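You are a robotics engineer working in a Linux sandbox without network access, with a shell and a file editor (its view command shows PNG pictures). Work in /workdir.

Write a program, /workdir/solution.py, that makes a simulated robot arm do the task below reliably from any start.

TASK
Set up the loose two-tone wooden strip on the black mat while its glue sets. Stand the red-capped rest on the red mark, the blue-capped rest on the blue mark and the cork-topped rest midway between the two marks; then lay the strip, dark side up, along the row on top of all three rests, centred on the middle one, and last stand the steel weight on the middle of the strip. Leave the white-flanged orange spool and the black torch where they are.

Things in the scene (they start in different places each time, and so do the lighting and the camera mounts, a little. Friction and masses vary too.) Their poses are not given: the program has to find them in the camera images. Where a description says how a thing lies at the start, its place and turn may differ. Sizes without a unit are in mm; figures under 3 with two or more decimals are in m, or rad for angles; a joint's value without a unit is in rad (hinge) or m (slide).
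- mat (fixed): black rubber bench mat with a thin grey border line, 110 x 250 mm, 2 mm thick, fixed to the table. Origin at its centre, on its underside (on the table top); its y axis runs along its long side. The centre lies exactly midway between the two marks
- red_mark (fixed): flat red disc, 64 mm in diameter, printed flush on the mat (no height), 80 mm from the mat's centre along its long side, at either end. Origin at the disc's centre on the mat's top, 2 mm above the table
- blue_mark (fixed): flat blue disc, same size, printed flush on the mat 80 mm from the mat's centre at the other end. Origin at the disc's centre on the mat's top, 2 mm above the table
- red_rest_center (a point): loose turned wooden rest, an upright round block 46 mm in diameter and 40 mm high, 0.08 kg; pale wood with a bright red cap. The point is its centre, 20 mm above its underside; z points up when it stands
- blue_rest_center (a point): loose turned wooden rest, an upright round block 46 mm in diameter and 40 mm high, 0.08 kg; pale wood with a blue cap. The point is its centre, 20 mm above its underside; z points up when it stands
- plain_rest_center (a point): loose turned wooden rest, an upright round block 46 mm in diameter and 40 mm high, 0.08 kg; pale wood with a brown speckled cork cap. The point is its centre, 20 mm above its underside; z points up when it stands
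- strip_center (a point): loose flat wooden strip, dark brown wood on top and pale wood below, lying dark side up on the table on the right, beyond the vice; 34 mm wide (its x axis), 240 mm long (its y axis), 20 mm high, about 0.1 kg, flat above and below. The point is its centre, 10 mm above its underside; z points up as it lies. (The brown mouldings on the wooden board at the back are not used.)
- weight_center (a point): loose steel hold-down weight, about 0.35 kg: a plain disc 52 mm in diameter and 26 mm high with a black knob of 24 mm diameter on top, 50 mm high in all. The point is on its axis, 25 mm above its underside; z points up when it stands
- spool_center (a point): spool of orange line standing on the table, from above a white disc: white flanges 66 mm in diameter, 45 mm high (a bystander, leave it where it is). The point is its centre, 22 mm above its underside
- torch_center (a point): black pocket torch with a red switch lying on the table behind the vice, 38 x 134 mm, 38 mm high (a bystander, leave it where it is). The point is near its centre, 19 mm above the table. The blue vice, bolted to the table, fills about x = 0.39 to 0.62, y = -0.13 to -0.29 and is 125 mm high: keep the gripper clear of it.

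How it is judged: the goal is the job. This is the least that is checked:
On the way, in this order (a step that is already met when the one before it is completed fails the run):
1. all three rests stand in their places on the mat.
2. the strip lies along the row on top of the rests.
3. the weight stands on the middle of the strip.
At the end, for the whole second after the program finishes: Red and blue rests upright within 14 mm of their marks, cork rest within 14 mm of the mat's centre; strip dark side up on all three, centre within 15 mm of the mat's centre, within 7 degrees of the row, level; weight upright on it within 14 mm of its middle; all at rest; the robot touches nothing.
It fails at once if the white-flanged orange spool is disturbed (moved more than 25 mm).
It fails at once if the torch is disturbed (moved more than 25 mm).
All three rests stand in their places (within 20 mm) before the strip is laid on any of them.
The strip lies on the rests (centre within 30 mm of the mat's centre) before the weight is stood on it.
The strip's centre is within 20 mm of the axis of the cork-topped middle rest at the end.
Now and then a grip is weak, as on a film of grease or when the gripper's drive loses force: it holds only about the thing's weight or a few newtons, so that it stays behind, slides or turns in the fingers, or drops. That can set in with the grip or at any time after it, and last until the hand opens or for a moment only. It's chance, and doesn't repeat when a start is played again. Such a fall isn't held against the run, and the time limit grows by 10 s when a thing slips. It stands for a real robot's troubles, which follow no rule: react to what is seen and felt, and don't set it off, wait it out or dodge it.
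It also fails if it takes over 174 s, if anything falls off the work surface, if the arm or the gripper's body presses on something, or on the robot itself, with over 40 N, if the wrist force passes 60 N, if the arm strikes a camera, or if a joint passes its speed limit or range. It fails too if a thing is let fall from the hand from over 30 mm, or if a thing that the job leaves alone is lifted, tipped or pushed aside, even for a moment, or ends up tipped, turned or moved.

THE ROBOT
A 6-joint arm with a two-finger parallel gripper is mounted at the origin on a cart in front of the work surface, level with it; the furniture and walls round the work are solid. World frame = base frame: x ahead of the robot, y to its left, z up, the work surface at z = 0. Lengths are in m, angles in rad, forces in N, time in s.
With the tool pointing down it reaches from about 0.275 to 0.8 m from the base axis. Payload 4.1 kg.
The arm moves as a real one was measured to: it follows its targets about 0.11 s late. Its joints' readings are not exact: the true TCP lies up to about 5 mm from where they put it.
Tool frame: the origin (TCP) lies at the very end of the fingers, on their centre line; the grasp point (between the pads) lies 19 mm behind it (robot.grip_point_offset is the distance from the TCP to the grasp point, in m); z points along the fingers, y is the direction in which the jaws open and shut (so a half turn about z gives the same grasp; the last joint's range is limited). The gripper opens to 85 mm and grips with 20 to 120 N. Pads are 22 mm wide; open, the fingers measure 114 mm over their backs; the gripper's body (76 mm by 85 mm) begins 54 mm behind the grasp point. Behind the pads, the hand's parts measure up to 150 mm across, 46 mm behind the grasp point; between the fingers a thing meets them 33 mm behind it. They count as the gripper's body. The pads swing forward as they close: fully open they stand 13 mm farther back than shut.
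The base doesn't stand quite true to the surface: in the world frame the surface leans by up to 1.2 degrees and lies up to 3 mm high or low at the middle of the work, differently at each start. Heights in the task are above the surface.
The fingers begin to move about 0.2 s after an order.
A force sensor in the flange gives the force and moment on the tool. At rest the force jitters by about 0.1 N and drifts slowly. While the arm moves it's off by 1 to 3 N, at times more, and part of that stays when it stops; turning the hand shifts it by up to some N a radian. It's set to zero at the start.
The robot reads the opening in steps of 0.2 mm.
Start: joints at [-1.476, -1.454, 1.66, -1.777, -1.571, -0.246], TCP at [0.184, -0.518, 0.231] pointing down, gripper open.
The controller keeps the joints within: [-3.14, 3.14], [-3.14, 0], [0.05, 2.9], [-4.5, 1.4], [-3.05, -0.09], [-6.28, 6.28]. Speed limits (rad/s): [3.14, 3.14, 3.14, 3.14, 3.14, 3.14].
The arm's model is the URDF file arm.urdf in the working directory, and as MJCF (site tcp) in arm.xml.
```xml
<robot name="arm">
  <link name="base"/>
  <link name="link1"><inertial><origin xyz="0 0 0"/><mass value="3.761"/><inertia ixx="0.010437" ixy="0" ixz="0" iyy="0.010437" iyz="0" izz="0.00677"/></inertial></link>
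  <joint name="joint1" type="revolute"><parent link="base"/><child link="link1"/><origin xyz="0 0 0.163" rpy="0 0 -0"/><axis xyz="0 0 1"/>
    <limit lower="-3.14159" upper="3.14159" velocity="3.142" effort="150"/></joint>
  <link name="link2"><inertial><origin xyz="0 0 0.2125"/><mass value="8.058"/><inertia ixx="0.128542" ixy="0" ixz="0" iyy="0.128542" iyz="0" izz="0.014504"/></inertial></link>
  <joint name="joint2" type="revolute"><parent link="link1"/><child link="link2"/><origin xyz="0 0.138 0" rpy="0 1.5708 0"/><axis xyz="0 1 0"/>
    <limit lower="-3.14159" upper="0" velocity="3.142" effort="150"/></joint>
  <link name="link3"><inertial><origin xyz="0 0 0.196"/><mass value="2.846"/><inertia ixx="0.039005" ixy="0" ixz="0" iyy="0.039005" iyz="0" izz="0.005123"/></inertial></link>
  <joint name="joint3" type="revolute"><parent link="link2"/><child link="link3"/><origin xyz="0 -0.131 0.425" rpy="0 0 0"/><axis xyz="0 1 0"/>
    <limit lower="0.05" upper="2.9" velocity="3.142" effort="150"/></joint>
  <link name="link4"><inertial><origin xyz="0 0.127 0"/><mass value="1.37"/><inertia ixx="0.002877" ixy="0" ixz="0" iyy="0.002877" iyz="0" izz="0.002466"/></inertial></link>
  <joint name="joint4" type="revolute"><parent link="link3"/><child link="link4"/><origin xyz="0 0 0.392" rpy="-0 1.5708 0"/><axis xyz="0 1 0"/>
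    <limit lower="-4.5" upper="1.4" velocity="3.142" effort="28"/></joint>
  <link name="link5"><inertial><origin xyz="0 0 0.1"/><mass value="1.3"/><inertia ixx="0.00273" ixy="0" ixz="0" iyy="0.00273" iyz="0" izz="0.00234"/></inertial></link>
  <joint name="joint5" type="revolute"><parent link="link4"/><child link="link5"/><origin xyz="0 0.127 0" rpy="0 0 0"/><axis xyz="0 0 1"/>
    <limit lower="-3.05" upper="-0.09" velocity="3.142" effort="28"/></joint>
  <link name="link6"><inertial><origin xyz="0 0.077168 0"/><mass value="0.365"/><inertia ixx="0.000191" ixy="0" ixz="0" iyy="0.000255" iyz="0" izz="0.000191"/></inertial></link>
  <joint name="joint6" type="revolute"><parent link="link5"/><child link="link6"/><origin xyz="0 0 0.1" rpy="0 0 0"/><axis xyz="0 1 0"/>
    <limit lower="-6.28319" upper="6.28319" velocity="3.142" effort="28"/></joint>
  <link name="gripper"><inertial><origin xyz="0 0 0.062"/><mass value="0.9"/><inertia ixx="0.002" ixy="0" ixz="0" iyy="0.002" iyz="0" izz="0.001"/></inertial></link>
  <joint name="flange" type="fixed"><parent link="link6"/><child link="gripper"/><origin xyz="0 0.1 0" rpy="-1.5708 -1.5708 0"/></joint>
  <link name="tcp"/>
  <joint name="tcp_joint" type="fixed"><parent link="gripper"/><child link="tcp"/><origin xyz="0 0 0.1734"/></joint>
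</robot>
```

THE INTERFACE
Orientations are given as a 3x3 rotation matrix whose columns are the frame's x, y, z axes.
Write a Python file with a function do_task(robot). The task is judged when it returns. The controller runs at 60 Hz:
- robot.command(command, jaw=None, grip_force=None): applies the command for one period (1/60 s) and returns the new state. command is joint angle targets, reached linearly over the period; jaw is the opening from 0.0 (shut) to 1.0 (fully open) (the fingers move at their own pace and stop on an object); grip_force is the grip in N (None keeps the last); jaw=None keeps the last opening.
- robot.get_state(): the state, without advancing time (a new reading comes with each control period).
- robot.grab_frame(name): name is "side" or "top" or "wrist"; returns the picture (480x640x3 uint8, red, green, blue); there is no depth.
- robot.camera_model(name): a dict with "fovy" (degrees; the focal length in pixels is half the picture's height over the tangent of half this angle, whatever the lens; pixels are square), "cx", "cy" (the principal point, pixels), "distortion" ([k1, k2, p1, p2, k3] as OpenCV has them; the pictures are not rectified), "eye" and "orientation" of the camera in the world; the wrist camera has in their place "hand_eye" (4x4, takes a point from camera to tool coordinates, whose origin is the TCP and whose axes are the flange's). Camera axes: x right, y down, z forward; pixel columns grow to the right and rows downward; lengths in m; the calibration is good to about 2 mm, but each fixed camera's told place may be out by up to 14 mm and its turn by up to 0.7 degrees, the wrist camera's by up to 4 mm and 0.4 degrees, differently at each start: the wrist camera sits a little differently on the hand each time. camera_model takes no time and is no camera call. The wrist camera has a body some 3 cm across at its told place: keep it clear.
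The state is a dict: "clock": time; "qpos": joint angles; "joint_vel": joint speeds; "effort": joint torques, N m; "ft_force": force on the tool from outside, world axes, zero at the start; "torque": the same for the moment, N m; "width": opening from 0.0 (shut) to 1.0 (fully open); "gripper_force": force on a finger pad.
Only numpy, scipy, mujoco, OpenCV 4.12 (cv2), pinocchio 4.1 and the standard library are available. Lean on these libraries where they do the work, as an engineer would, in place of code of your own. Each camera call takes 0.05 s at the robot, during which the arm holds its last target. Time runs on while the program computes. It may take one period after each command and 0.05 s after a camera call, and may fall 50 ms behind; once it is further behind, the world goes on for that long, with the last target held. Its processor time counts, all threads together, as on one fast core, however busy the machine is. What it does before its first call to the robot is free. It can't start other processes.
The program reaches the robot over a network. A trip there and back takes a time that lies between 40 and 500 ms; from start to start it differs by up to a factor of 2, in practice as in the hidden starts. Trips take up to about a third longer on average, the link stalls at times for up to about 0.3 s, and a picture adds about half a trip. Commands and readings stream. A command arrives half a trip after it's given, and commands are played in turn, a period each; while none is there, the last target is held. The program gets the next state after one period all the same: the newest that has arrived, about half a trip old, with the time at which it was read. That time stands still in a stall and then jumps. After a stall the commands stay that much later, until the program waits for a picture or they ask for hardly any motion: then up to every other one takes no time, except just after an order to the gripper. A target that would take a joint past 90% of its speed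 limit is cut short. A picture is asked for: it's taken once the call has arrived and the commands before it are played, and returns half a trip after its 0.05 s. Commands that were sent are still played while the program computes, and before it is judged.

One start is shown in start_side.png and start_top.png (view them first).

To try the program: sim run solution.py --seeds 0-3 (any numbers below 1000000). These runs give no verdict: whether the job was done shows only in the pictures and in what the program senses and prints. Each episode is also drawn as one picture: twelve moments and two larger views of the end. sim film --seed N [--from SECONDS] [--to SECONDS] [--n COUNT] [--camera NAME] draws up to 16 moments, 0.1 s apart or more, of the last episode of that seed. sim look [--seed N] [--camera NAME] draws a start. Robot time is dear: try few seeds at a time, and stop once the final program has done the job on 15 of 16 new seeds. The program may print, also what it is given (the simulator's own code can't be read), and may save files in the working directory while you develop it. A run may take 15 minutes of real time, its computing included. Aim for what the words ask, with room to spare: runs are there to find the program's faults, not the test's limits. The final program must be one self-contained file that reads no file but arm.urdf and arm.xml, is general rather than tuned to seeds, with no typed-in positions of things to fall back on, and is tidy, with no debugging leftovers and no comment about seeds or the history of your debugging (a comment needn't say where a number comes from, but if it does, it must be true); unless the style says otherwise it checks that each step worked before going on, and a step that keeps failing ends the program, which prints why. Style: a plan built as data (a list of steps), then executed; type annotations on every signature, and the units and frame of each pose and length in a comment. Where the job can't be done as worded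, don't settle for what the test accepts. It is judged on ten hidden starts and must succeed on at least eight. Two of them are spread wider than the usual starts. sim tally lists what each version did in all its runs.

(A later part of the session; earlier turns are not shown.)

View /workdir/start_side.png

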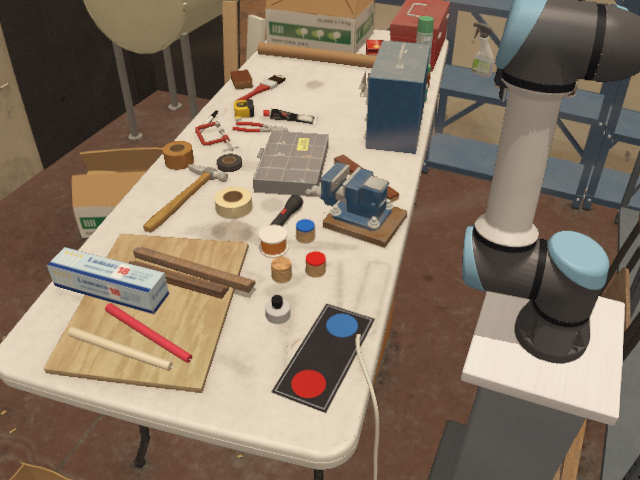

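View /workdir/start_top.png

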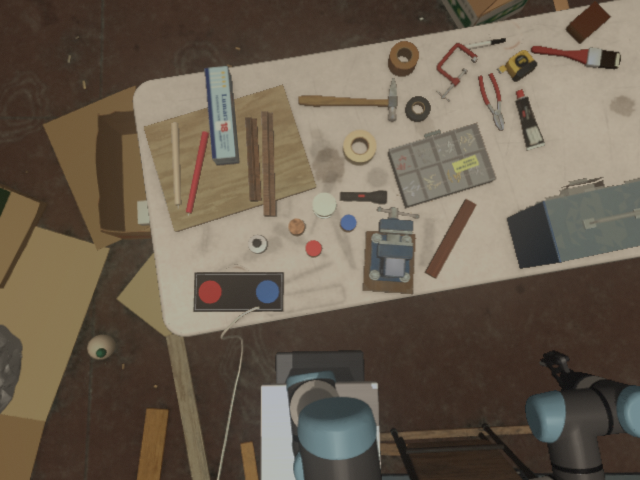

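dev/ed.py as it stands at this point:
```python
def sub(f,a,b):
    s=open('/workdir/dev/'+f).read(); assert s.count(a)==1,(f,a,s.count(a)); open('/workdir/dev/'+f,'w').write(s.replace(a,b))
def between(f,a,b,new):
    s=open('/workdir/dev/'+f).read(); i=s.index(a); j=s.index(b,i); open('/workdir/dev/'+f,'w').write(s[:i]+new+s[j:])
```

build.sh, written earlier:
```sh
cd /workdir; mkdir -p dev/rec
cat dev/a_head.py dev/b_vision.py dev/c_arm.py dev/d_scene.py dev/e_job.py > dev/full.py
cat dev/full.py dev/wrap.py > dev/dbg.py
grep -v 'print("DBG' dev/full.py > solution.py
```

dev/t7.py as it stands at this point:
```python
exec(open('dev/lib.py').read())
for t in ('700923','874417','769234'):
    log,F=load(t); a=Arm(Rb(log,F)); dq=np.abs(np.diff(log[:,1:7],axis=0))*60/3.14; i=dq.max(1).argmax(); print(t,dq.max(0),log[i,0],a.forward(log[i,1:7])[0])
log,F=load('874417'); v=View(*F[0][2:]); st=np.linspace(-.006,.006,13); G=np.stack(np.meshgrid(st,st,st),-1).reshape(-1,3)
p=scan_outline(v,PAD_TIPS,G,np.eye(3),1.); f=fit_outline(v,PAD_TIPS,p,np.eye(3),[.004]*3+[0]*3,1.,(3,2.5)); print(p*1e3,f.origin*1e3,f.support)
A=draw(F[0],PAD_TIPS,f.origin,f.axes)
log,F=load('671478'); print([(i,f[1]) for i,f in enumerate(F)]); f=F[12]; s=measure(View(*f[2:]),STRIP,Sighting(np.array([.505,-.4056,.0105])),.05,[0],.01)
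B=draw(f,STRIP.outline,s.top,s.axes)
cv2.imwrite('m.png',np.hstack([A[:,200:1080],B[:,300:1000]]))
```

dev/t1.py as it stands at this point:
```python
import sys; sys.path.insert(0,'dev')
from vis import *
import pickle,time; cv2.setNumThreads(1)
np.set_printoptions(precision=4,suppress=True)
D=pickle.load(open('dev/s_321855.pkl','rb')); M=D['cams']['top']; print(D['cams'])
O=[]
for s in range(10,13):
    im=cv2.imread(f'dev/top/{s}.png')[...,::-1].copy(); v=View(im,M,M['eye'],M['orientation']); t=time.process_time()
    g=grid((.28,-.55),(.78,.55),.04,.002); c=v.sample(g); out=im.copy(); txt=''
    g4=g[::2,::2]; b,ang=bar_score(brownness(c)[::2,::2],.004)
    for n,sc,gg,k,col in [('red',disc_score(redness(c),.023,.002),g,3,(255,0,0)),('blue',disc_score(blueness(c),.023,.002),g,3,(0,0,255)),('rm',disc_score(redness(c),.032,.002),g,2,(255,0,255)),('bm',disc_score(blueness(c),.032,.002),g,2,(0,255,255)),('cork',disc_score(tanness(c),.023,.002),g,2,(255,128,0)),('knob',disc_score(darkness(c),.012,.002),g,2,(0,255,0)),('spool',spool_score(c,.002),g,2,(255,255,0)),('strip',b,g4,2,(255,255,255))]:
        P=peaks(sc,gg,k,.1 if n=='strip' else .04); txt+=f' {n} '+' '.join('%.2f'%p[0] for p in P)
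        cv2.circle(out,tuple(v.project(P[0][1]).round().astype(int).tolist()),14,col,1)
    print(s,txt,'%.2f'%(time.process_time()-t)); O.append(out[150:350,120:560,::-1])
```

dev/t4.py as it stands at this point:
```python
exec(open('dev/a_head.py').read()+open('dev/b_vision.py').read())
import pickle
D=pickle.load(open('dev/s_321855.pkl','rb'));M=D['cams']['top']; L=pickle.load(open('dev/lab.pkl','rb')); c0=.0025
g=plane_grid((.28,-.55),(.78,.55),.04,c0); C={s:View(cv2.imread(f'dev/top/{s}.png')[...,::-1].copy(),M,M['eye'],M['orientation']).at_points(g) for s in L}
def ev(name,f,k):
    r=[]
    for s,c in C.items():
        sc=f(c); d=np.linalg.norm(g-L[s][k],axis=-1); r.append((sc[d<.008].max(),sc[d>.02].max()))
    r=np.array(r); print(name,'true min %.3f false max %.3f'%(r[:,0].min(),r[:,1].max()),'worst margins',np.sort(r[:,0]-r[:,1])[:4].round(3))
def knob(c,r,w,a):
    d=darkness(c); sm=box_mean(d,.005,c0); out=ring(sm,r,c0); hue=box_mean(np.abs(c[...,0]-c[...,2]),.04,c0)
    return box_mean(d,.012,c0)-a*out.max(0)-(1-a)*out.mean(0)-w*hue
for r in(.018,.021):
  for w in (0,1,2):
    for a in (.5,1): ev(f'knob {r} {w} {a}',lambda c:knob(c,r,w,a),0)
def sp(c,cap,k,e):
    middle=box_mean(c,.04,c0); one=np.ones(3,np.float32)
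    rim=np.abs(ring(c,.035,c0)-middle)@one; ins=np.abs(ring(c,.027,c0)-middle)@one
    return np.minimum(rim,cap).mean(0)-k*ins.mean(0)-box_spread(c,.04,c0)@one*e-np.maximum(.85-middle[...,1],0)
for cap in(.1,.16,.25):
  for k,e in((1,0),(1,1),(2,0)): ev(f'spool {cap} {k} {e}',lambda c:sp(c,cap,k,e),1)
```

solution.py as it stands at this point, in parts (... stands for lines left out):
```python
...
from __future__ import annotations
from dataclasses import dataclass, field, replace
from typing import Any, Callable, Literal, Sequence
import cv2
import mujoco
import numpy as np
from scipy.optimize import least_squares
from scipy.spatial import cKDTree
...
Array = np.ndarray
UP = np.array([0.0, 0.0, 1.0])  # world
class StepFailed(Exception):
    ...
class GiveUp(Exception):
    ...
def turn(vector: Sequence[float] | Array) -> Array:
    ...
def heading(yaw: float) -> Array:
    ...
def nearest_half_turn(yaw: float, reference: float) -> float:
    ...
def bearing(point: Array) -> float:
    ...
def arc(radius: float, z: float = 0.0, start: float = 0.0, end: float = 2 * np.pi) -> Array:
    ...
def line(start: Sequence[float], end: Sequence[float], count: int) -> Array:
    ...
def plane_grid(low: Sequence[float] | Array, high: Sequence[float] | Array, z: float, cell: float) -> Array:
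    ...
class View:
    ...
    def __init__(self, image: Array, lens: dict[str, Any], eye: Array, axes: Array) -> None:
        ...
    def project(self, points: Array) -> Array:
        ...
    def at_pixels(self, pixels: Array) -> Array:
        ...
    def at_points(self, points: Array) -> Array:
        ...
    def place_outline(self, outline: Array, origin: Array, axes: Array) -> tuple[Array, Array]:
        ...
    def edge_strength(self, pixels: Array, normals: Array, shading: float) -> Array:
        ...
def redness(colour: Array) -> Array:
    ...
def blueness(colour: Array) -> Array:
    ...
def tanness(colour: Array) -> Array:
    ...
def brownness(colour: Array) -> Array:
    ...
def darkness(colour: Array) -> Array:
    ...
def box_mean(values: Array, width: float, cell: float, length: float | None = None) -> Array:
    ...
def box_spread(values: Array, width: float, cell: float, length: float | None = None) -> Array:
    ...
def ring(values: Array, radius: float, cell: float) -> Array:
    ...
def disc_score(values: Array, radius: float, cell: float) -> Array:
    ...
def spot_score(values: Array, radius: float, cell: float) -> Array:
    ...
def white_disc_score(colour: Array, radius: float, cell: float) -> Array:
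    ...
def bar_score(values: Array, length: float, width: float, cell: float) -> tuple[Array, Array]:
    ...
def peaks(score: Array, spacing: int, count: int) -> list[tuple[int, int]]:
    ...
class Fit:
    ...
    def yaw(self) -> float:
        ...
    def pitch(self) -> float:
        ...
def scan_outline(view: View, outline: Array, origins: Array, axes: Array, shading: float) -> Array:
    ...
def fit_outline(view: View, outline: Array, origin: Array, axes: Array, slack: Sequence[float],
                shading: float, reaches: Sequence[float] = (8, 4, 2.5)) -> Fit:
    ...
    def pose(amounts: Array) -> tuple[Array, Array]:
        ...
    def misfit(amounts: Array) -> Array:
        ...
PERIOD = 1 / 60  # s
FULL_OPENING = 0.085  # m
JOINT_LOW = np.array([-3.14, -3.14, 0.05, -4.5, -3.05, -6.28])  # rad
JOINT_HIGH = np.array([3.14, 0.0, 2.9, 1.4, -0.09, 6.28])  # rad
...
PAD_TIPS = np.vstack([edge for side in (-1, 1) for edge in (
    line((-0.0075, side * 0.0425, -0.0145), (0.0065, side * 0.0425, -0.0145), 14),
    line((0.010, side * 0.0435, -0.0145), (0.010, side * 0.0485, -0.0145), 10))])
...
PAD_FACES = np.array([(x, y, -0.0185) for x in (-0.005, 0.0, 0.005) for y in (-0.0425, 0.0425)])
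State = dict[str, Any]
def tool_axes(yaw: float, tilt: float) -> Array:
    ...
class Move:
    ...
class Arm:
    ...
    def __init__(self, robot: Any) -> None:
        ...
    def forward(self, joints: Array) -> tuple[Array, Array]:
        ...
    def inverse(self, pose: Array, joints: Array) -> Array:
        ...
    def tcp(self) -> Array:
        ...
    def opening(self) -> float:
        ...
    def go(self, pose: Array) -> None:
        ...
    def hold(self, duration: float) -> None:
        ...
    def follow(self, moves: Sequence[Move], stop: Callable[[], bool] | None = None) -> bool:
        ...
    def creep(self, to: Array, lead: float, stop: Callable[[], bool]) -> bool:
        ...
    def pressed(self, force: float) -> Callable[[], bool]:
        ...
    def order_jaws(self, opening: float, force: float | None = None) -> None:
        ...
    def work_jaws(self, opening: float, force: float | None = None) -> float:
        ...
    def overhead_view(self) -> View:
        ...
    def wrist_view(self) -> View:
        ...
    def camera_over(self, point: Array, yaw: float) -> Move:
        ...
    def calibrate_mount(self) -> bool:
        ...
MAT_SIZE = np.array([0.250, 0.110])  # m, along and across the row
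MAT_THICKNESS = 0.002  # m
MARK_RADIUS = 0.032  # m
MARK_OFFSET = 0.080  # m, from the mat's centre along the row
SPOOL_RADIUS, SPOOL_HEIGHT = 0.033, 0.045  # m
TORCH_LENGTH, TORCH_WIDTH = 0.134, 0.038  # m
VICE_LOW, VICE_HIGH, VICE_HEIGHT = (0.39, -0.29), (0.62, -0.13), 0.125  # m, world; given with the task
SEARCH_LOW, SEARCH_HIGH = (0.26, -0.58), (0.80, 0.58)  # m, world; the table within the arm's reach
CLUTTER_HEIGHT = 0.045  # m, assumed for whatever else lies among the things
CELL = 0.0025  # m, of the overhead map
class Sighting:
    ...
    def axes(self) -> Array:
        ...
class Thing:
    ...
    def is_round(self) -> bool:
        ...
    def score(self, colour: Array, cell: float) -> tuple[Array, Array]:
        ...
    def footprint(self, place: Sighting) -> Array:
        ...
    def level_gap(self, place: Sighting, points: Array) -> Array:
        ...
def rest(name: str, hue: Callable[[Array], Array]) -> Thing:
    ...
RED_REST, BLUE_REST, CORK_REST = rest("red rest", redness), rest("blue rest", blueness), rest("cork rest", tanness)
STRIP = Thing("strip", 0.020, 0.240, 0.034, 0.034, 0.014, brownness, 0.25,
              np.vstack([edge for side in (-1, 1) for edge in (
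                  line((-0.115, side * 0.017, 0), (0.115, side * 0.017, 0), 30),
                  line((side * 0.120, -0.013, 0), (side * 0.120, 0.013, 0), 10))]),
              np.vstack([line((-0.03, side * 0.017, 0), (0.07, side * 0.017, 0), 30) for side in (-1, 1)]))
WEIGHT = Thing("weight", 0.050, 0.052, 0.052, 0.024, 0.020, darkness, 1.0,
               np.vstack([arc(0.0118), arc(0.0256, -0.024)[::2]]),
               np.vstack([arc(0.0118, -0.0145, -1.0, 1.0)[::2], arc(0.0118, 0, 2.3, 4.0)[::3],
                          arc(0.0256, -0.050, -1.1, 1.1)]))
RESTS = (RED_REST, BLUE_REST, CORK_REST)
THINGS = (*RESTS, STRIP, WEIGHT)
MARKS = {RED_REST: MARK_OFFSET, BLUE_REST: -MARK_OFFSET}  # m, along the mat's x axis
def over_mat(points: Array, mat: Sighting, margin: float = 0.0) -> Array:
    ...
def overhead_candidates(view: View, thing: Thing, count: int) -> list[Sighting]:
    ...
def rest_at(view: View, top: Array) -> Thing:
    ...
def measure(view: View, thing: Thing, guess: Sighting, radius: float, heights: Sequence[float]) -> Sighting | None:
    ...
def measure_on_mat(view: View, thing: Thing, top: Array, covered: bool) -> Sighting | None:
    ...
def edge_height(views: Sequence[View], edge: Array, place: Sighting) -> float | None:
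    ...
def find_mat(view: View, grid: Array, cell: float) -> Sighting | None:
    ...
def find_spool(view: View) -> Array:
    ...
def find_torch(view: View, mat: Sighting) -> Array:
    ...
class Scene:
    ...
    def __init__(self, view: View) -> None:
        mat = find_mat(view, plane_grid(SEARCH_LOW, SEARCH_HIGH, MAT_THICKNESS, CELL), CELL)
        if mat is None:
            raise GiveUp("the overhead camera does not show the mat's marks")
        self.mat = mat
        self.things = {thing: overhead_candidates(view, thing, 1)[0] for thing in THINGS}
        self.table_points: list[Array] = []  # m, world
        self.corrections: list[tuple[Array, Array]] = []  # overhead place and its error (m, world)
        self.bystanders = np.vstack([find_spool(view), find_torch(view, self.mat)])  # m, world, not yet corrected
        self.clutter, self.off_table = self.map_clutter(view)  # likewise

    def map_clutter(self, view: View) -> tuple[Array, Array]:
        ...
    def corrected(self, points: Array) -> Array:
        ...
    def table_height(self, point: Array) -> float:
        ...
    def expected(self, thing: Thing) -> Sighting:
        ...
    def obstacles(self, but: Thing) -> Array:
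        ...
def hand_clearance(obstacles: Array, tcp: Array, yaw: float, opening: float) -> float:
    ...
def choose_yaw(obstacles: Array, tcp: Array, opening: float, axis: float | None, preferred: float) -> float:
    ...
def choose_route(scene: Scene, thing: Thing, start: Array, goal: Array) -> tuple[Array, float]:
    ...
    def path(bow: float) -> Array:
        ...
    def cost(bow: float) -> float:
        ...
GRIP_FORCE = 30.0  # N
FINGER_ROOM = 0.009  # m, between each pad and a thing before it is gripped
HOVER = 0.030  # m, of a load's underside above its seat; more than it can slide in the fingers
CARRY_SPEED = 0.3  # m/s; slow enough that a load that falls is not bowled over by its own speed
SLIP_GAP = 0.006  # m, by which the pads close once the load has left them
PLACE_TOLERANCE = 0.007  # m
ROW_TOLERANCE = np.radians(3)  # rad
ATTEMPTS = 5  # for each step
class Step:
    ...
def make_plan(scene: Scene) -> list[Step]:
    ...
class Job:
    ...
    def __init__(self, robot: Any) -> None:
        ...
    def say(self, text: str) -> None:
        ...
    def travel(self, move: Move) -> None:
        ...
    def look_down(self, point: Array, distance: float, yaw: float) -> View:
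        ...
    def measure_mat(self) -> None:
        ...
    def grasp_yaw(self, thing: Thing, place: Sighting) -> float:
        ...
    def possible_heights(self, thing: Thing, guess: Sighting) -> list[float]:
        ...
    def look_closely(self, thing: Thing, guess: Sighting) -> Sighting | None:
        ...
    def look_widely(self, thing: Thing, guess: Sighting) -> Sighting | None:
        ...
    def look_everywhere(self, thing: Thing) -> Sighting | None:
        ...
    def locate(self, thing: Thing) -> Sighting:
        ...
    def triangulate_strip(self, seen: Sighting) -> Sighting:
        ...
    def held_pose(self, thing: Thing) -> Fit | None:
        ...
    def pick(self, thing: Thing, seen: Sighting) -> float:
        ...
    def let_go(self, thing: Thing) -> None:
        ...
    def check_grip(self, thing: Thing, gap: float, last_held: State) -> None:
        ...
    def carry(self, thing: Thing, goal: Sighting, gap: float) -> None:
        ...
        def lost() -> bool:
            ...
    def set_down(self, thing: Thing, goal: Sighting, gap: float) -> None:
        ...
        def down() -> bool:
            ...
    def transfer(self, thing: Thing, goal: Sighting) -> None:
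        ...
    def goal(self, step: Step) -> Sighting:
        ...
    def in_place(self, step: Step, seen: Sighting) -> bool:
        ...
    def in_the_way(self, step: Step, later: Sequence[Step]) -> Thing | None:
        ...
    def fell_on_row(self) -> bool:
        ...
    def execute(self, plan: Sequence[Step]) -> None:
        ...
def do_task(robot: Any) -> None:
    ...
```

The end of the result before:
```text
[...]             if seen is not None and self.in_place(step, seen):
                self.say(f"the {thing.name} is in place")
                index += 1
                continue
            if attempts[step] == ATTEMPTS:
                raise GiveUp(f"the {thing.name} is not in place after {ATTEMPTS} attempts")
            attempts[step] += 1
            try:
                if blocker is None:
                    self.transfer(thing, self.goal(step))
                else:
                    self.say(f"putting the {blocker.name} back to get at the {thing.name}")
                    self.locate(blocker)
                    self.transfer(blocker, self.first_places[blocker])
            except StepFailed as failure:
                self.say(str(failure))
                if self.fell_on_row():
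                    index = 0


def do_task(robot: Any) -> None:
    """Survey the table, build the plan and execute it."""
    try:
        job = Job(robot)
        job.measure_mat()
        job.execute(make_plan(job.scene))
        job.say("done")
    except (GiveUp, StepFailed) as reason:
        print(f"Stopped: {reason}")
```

```bash
cd /workdir/dev; python - <<'E'
from ed import *
sub('d_scene.py','''        self.things = {thing: overhead_candidates(view, thing, 1)[0] for thing in THINGS}
''','''        # The strip starts beyond the vice, the other things on the mat's side of it.
        self.things = {thing: max(overhead_candidates(view, thing, 4),
                                  key=lambda seen: (seen.top[1] < VICE_LOW[1]) == (thing is STRIP))
                       for thing in THINGS}
''')
E
cd ..; sh dev/build.sh; grep -o 'def [a-z_]*' solution.py | sort | uniq -d; wc -l dev/[a-e]_*.py; cat > dev/t10.py <<'E'
exec(open('dev/lib.py').read())
M=pickle.load(open('dev/s_321855.pkl','rb'))['cams']['top']; L=pickle.load(open('dev/lab.pkl','rb')); R=[];m=[]
for s in range(10,94):
    v=View(cv2.imread(f'dev/top/{s}.png')[...,::-1].copy(),M,M['eye'],M['orientation']); S=Scene(v); row=[]
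    assert np.linalg.norm((S.things[WEIGHT].top-L[s][0])[:2])<.01 and np.linalg.norm((S.bystanders[:48].mean(0)-L[s][1])[:2])<.01,s
    for th in THINGS:
        c=CELL if th.is_round else 2*CELL; g=plane_grid(SEARCH_LOW,SEARCH_HIGH,th.height,c); sc=th.score(v.at_points(g),c)[0]; d=np.linalg.norm(g-S.things[th].top,axis=-1)
        side=(g[...,1]<-.29)==(th is STRIP); row.append(sc[d<.006].max()-sc[(d>th.length/2+.01)&side&(np.hypot(g[...,0],g[...,1])<.8)].max())
    m.append(row); R.append(np.r_[S.bystanders[48:].mean(0)[:2],S.things[STRIP].top[:2],S.mat.top[:2]])
print(np.min(m,0),np.min(R,0),np.max(R,0))
E
OPENBLAS_NUM_THREADS=1 python dev/t10.py; sim run solution.py --seeds 100-105
```

```text
def __init__
   76 dev/a_head.py
  211 dev/b_vision.py
  196 dev/c_arm.py
  310 dev/d_scene.py
  366 dev/e_job.py
 1159 total
[0.15 0.22 0.13 0.15 0.23] [ 0.56 -0.16  0.49 -0.43  0.4   0.16] [ 0.73 -0.03  0.6  -0.35  0.57  0.35]
seed 100: ran (77.48 s, 0.36 s of it while the program computed)
  peaks (forces smoothed over 0.04 s; joint_speed as a share of its limit): {'wrist_N': 19.95, 'joint_speed': 0.63}
  printed:
      16.6 s  the red rest is in place
      31.6 s  the cork rest is in place
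      44.5 s  the blue rest is in place
      63.8 s  the strip is in place
      76.1 s  the weight is in place
      76.1 s  done
seed 101: ran (81.45 s, 0.74 s of it while the program computed)
  peaks (forces smoothed over 0.04 s; joint_speed as a share of its limit): {'wrist_N': 16.19, 'joint_speed': 0.63}
  printed:
      18.0 s  the blue rest is in place
      33.3 s  the cork rest is in place
      45.9 s  the red rest is in place
      66.6 s  the strip is in place
      80.1 s  the weight is in place
      80.1 s  done
seed 102: ran (80.74 s, 0.7 s of it while the program computed)
  peaks (forces smoothed over 0.04 s; joint_speed as a share of its limit): {'wrist_N': 19.18, 'joint_speed': 0.62}
  printed:
      19.7 s  the blue rest is in place
      33.2 s  the cork rest is in place
      45.8 s  the red rest is in place
      66.0 s  the strip is in place
      79.4 s  the weight is in place
      79.4 s  done
seed 103: ran (77.43 s, 0.48 s of it while the program computed)
  peaks (forces smoothed over 0.04 s; joint_speed as a share of its limit): {'wrist_N': 18.36, 'joint_speed': 0.63}
  printed:
      18.5 s  the red rest is in place
      31.9 s  the cork rest is in place
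      43.7 s  the blue rest is in place
      64.0 s  the strip is in place
      76.1 s  the weight is in place
      76.1 s  done
seed 104: ran (75.57 s, 0.61 s of it while the program computed)
  peaks (forces smoothed over 0.04 s; joint_speed as a share of its limit): {'wrist_N': 26.02, 'joint_speed': 0.53}
  printed:
      16.9 s  the red rest is in place
      28.7 s  the cork rest is in place
      41.8 s  the blue rest is in place
      61.0 s  the strip is in place
      74.2 s  the weight is in place
      74.2 s  done
seed 105: ran (88.38 s, 0.42 s of it while the program computed)
  peaks (forces smoothed over 0.04 s; joint_speed as a share of its limit): {'wrist_N': 16.63, 'joint_speed': 0.5}
  printed:
      18.0 s  the blue rest is in place
      31.2 s  the cork rest is in place
      36.8 s  the red rest slipped out of the fingers near [ 0.46 -0.04  0.04]
      53.6 s  the red rest is in place
      74.3 s  the strip is in place
      87.0 s  the weight is in place
      87.0 s  done
seed 100 drawn, picture: /workdir/pics/film_28_100.png
seed 101 drawn, picture: /workdir/pics/film_28_101.png
seed 102 drawn, picture: /workdir/pics/film_28_102.png
seed 103 drawn, picture: /workdir/pics/film_28_103.png
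seed 104 drawn, picture: /workdir/pics/film_28_104.png
seed 105 drawn, picture: /workdir/pics/film_28_105.png
6 run
```

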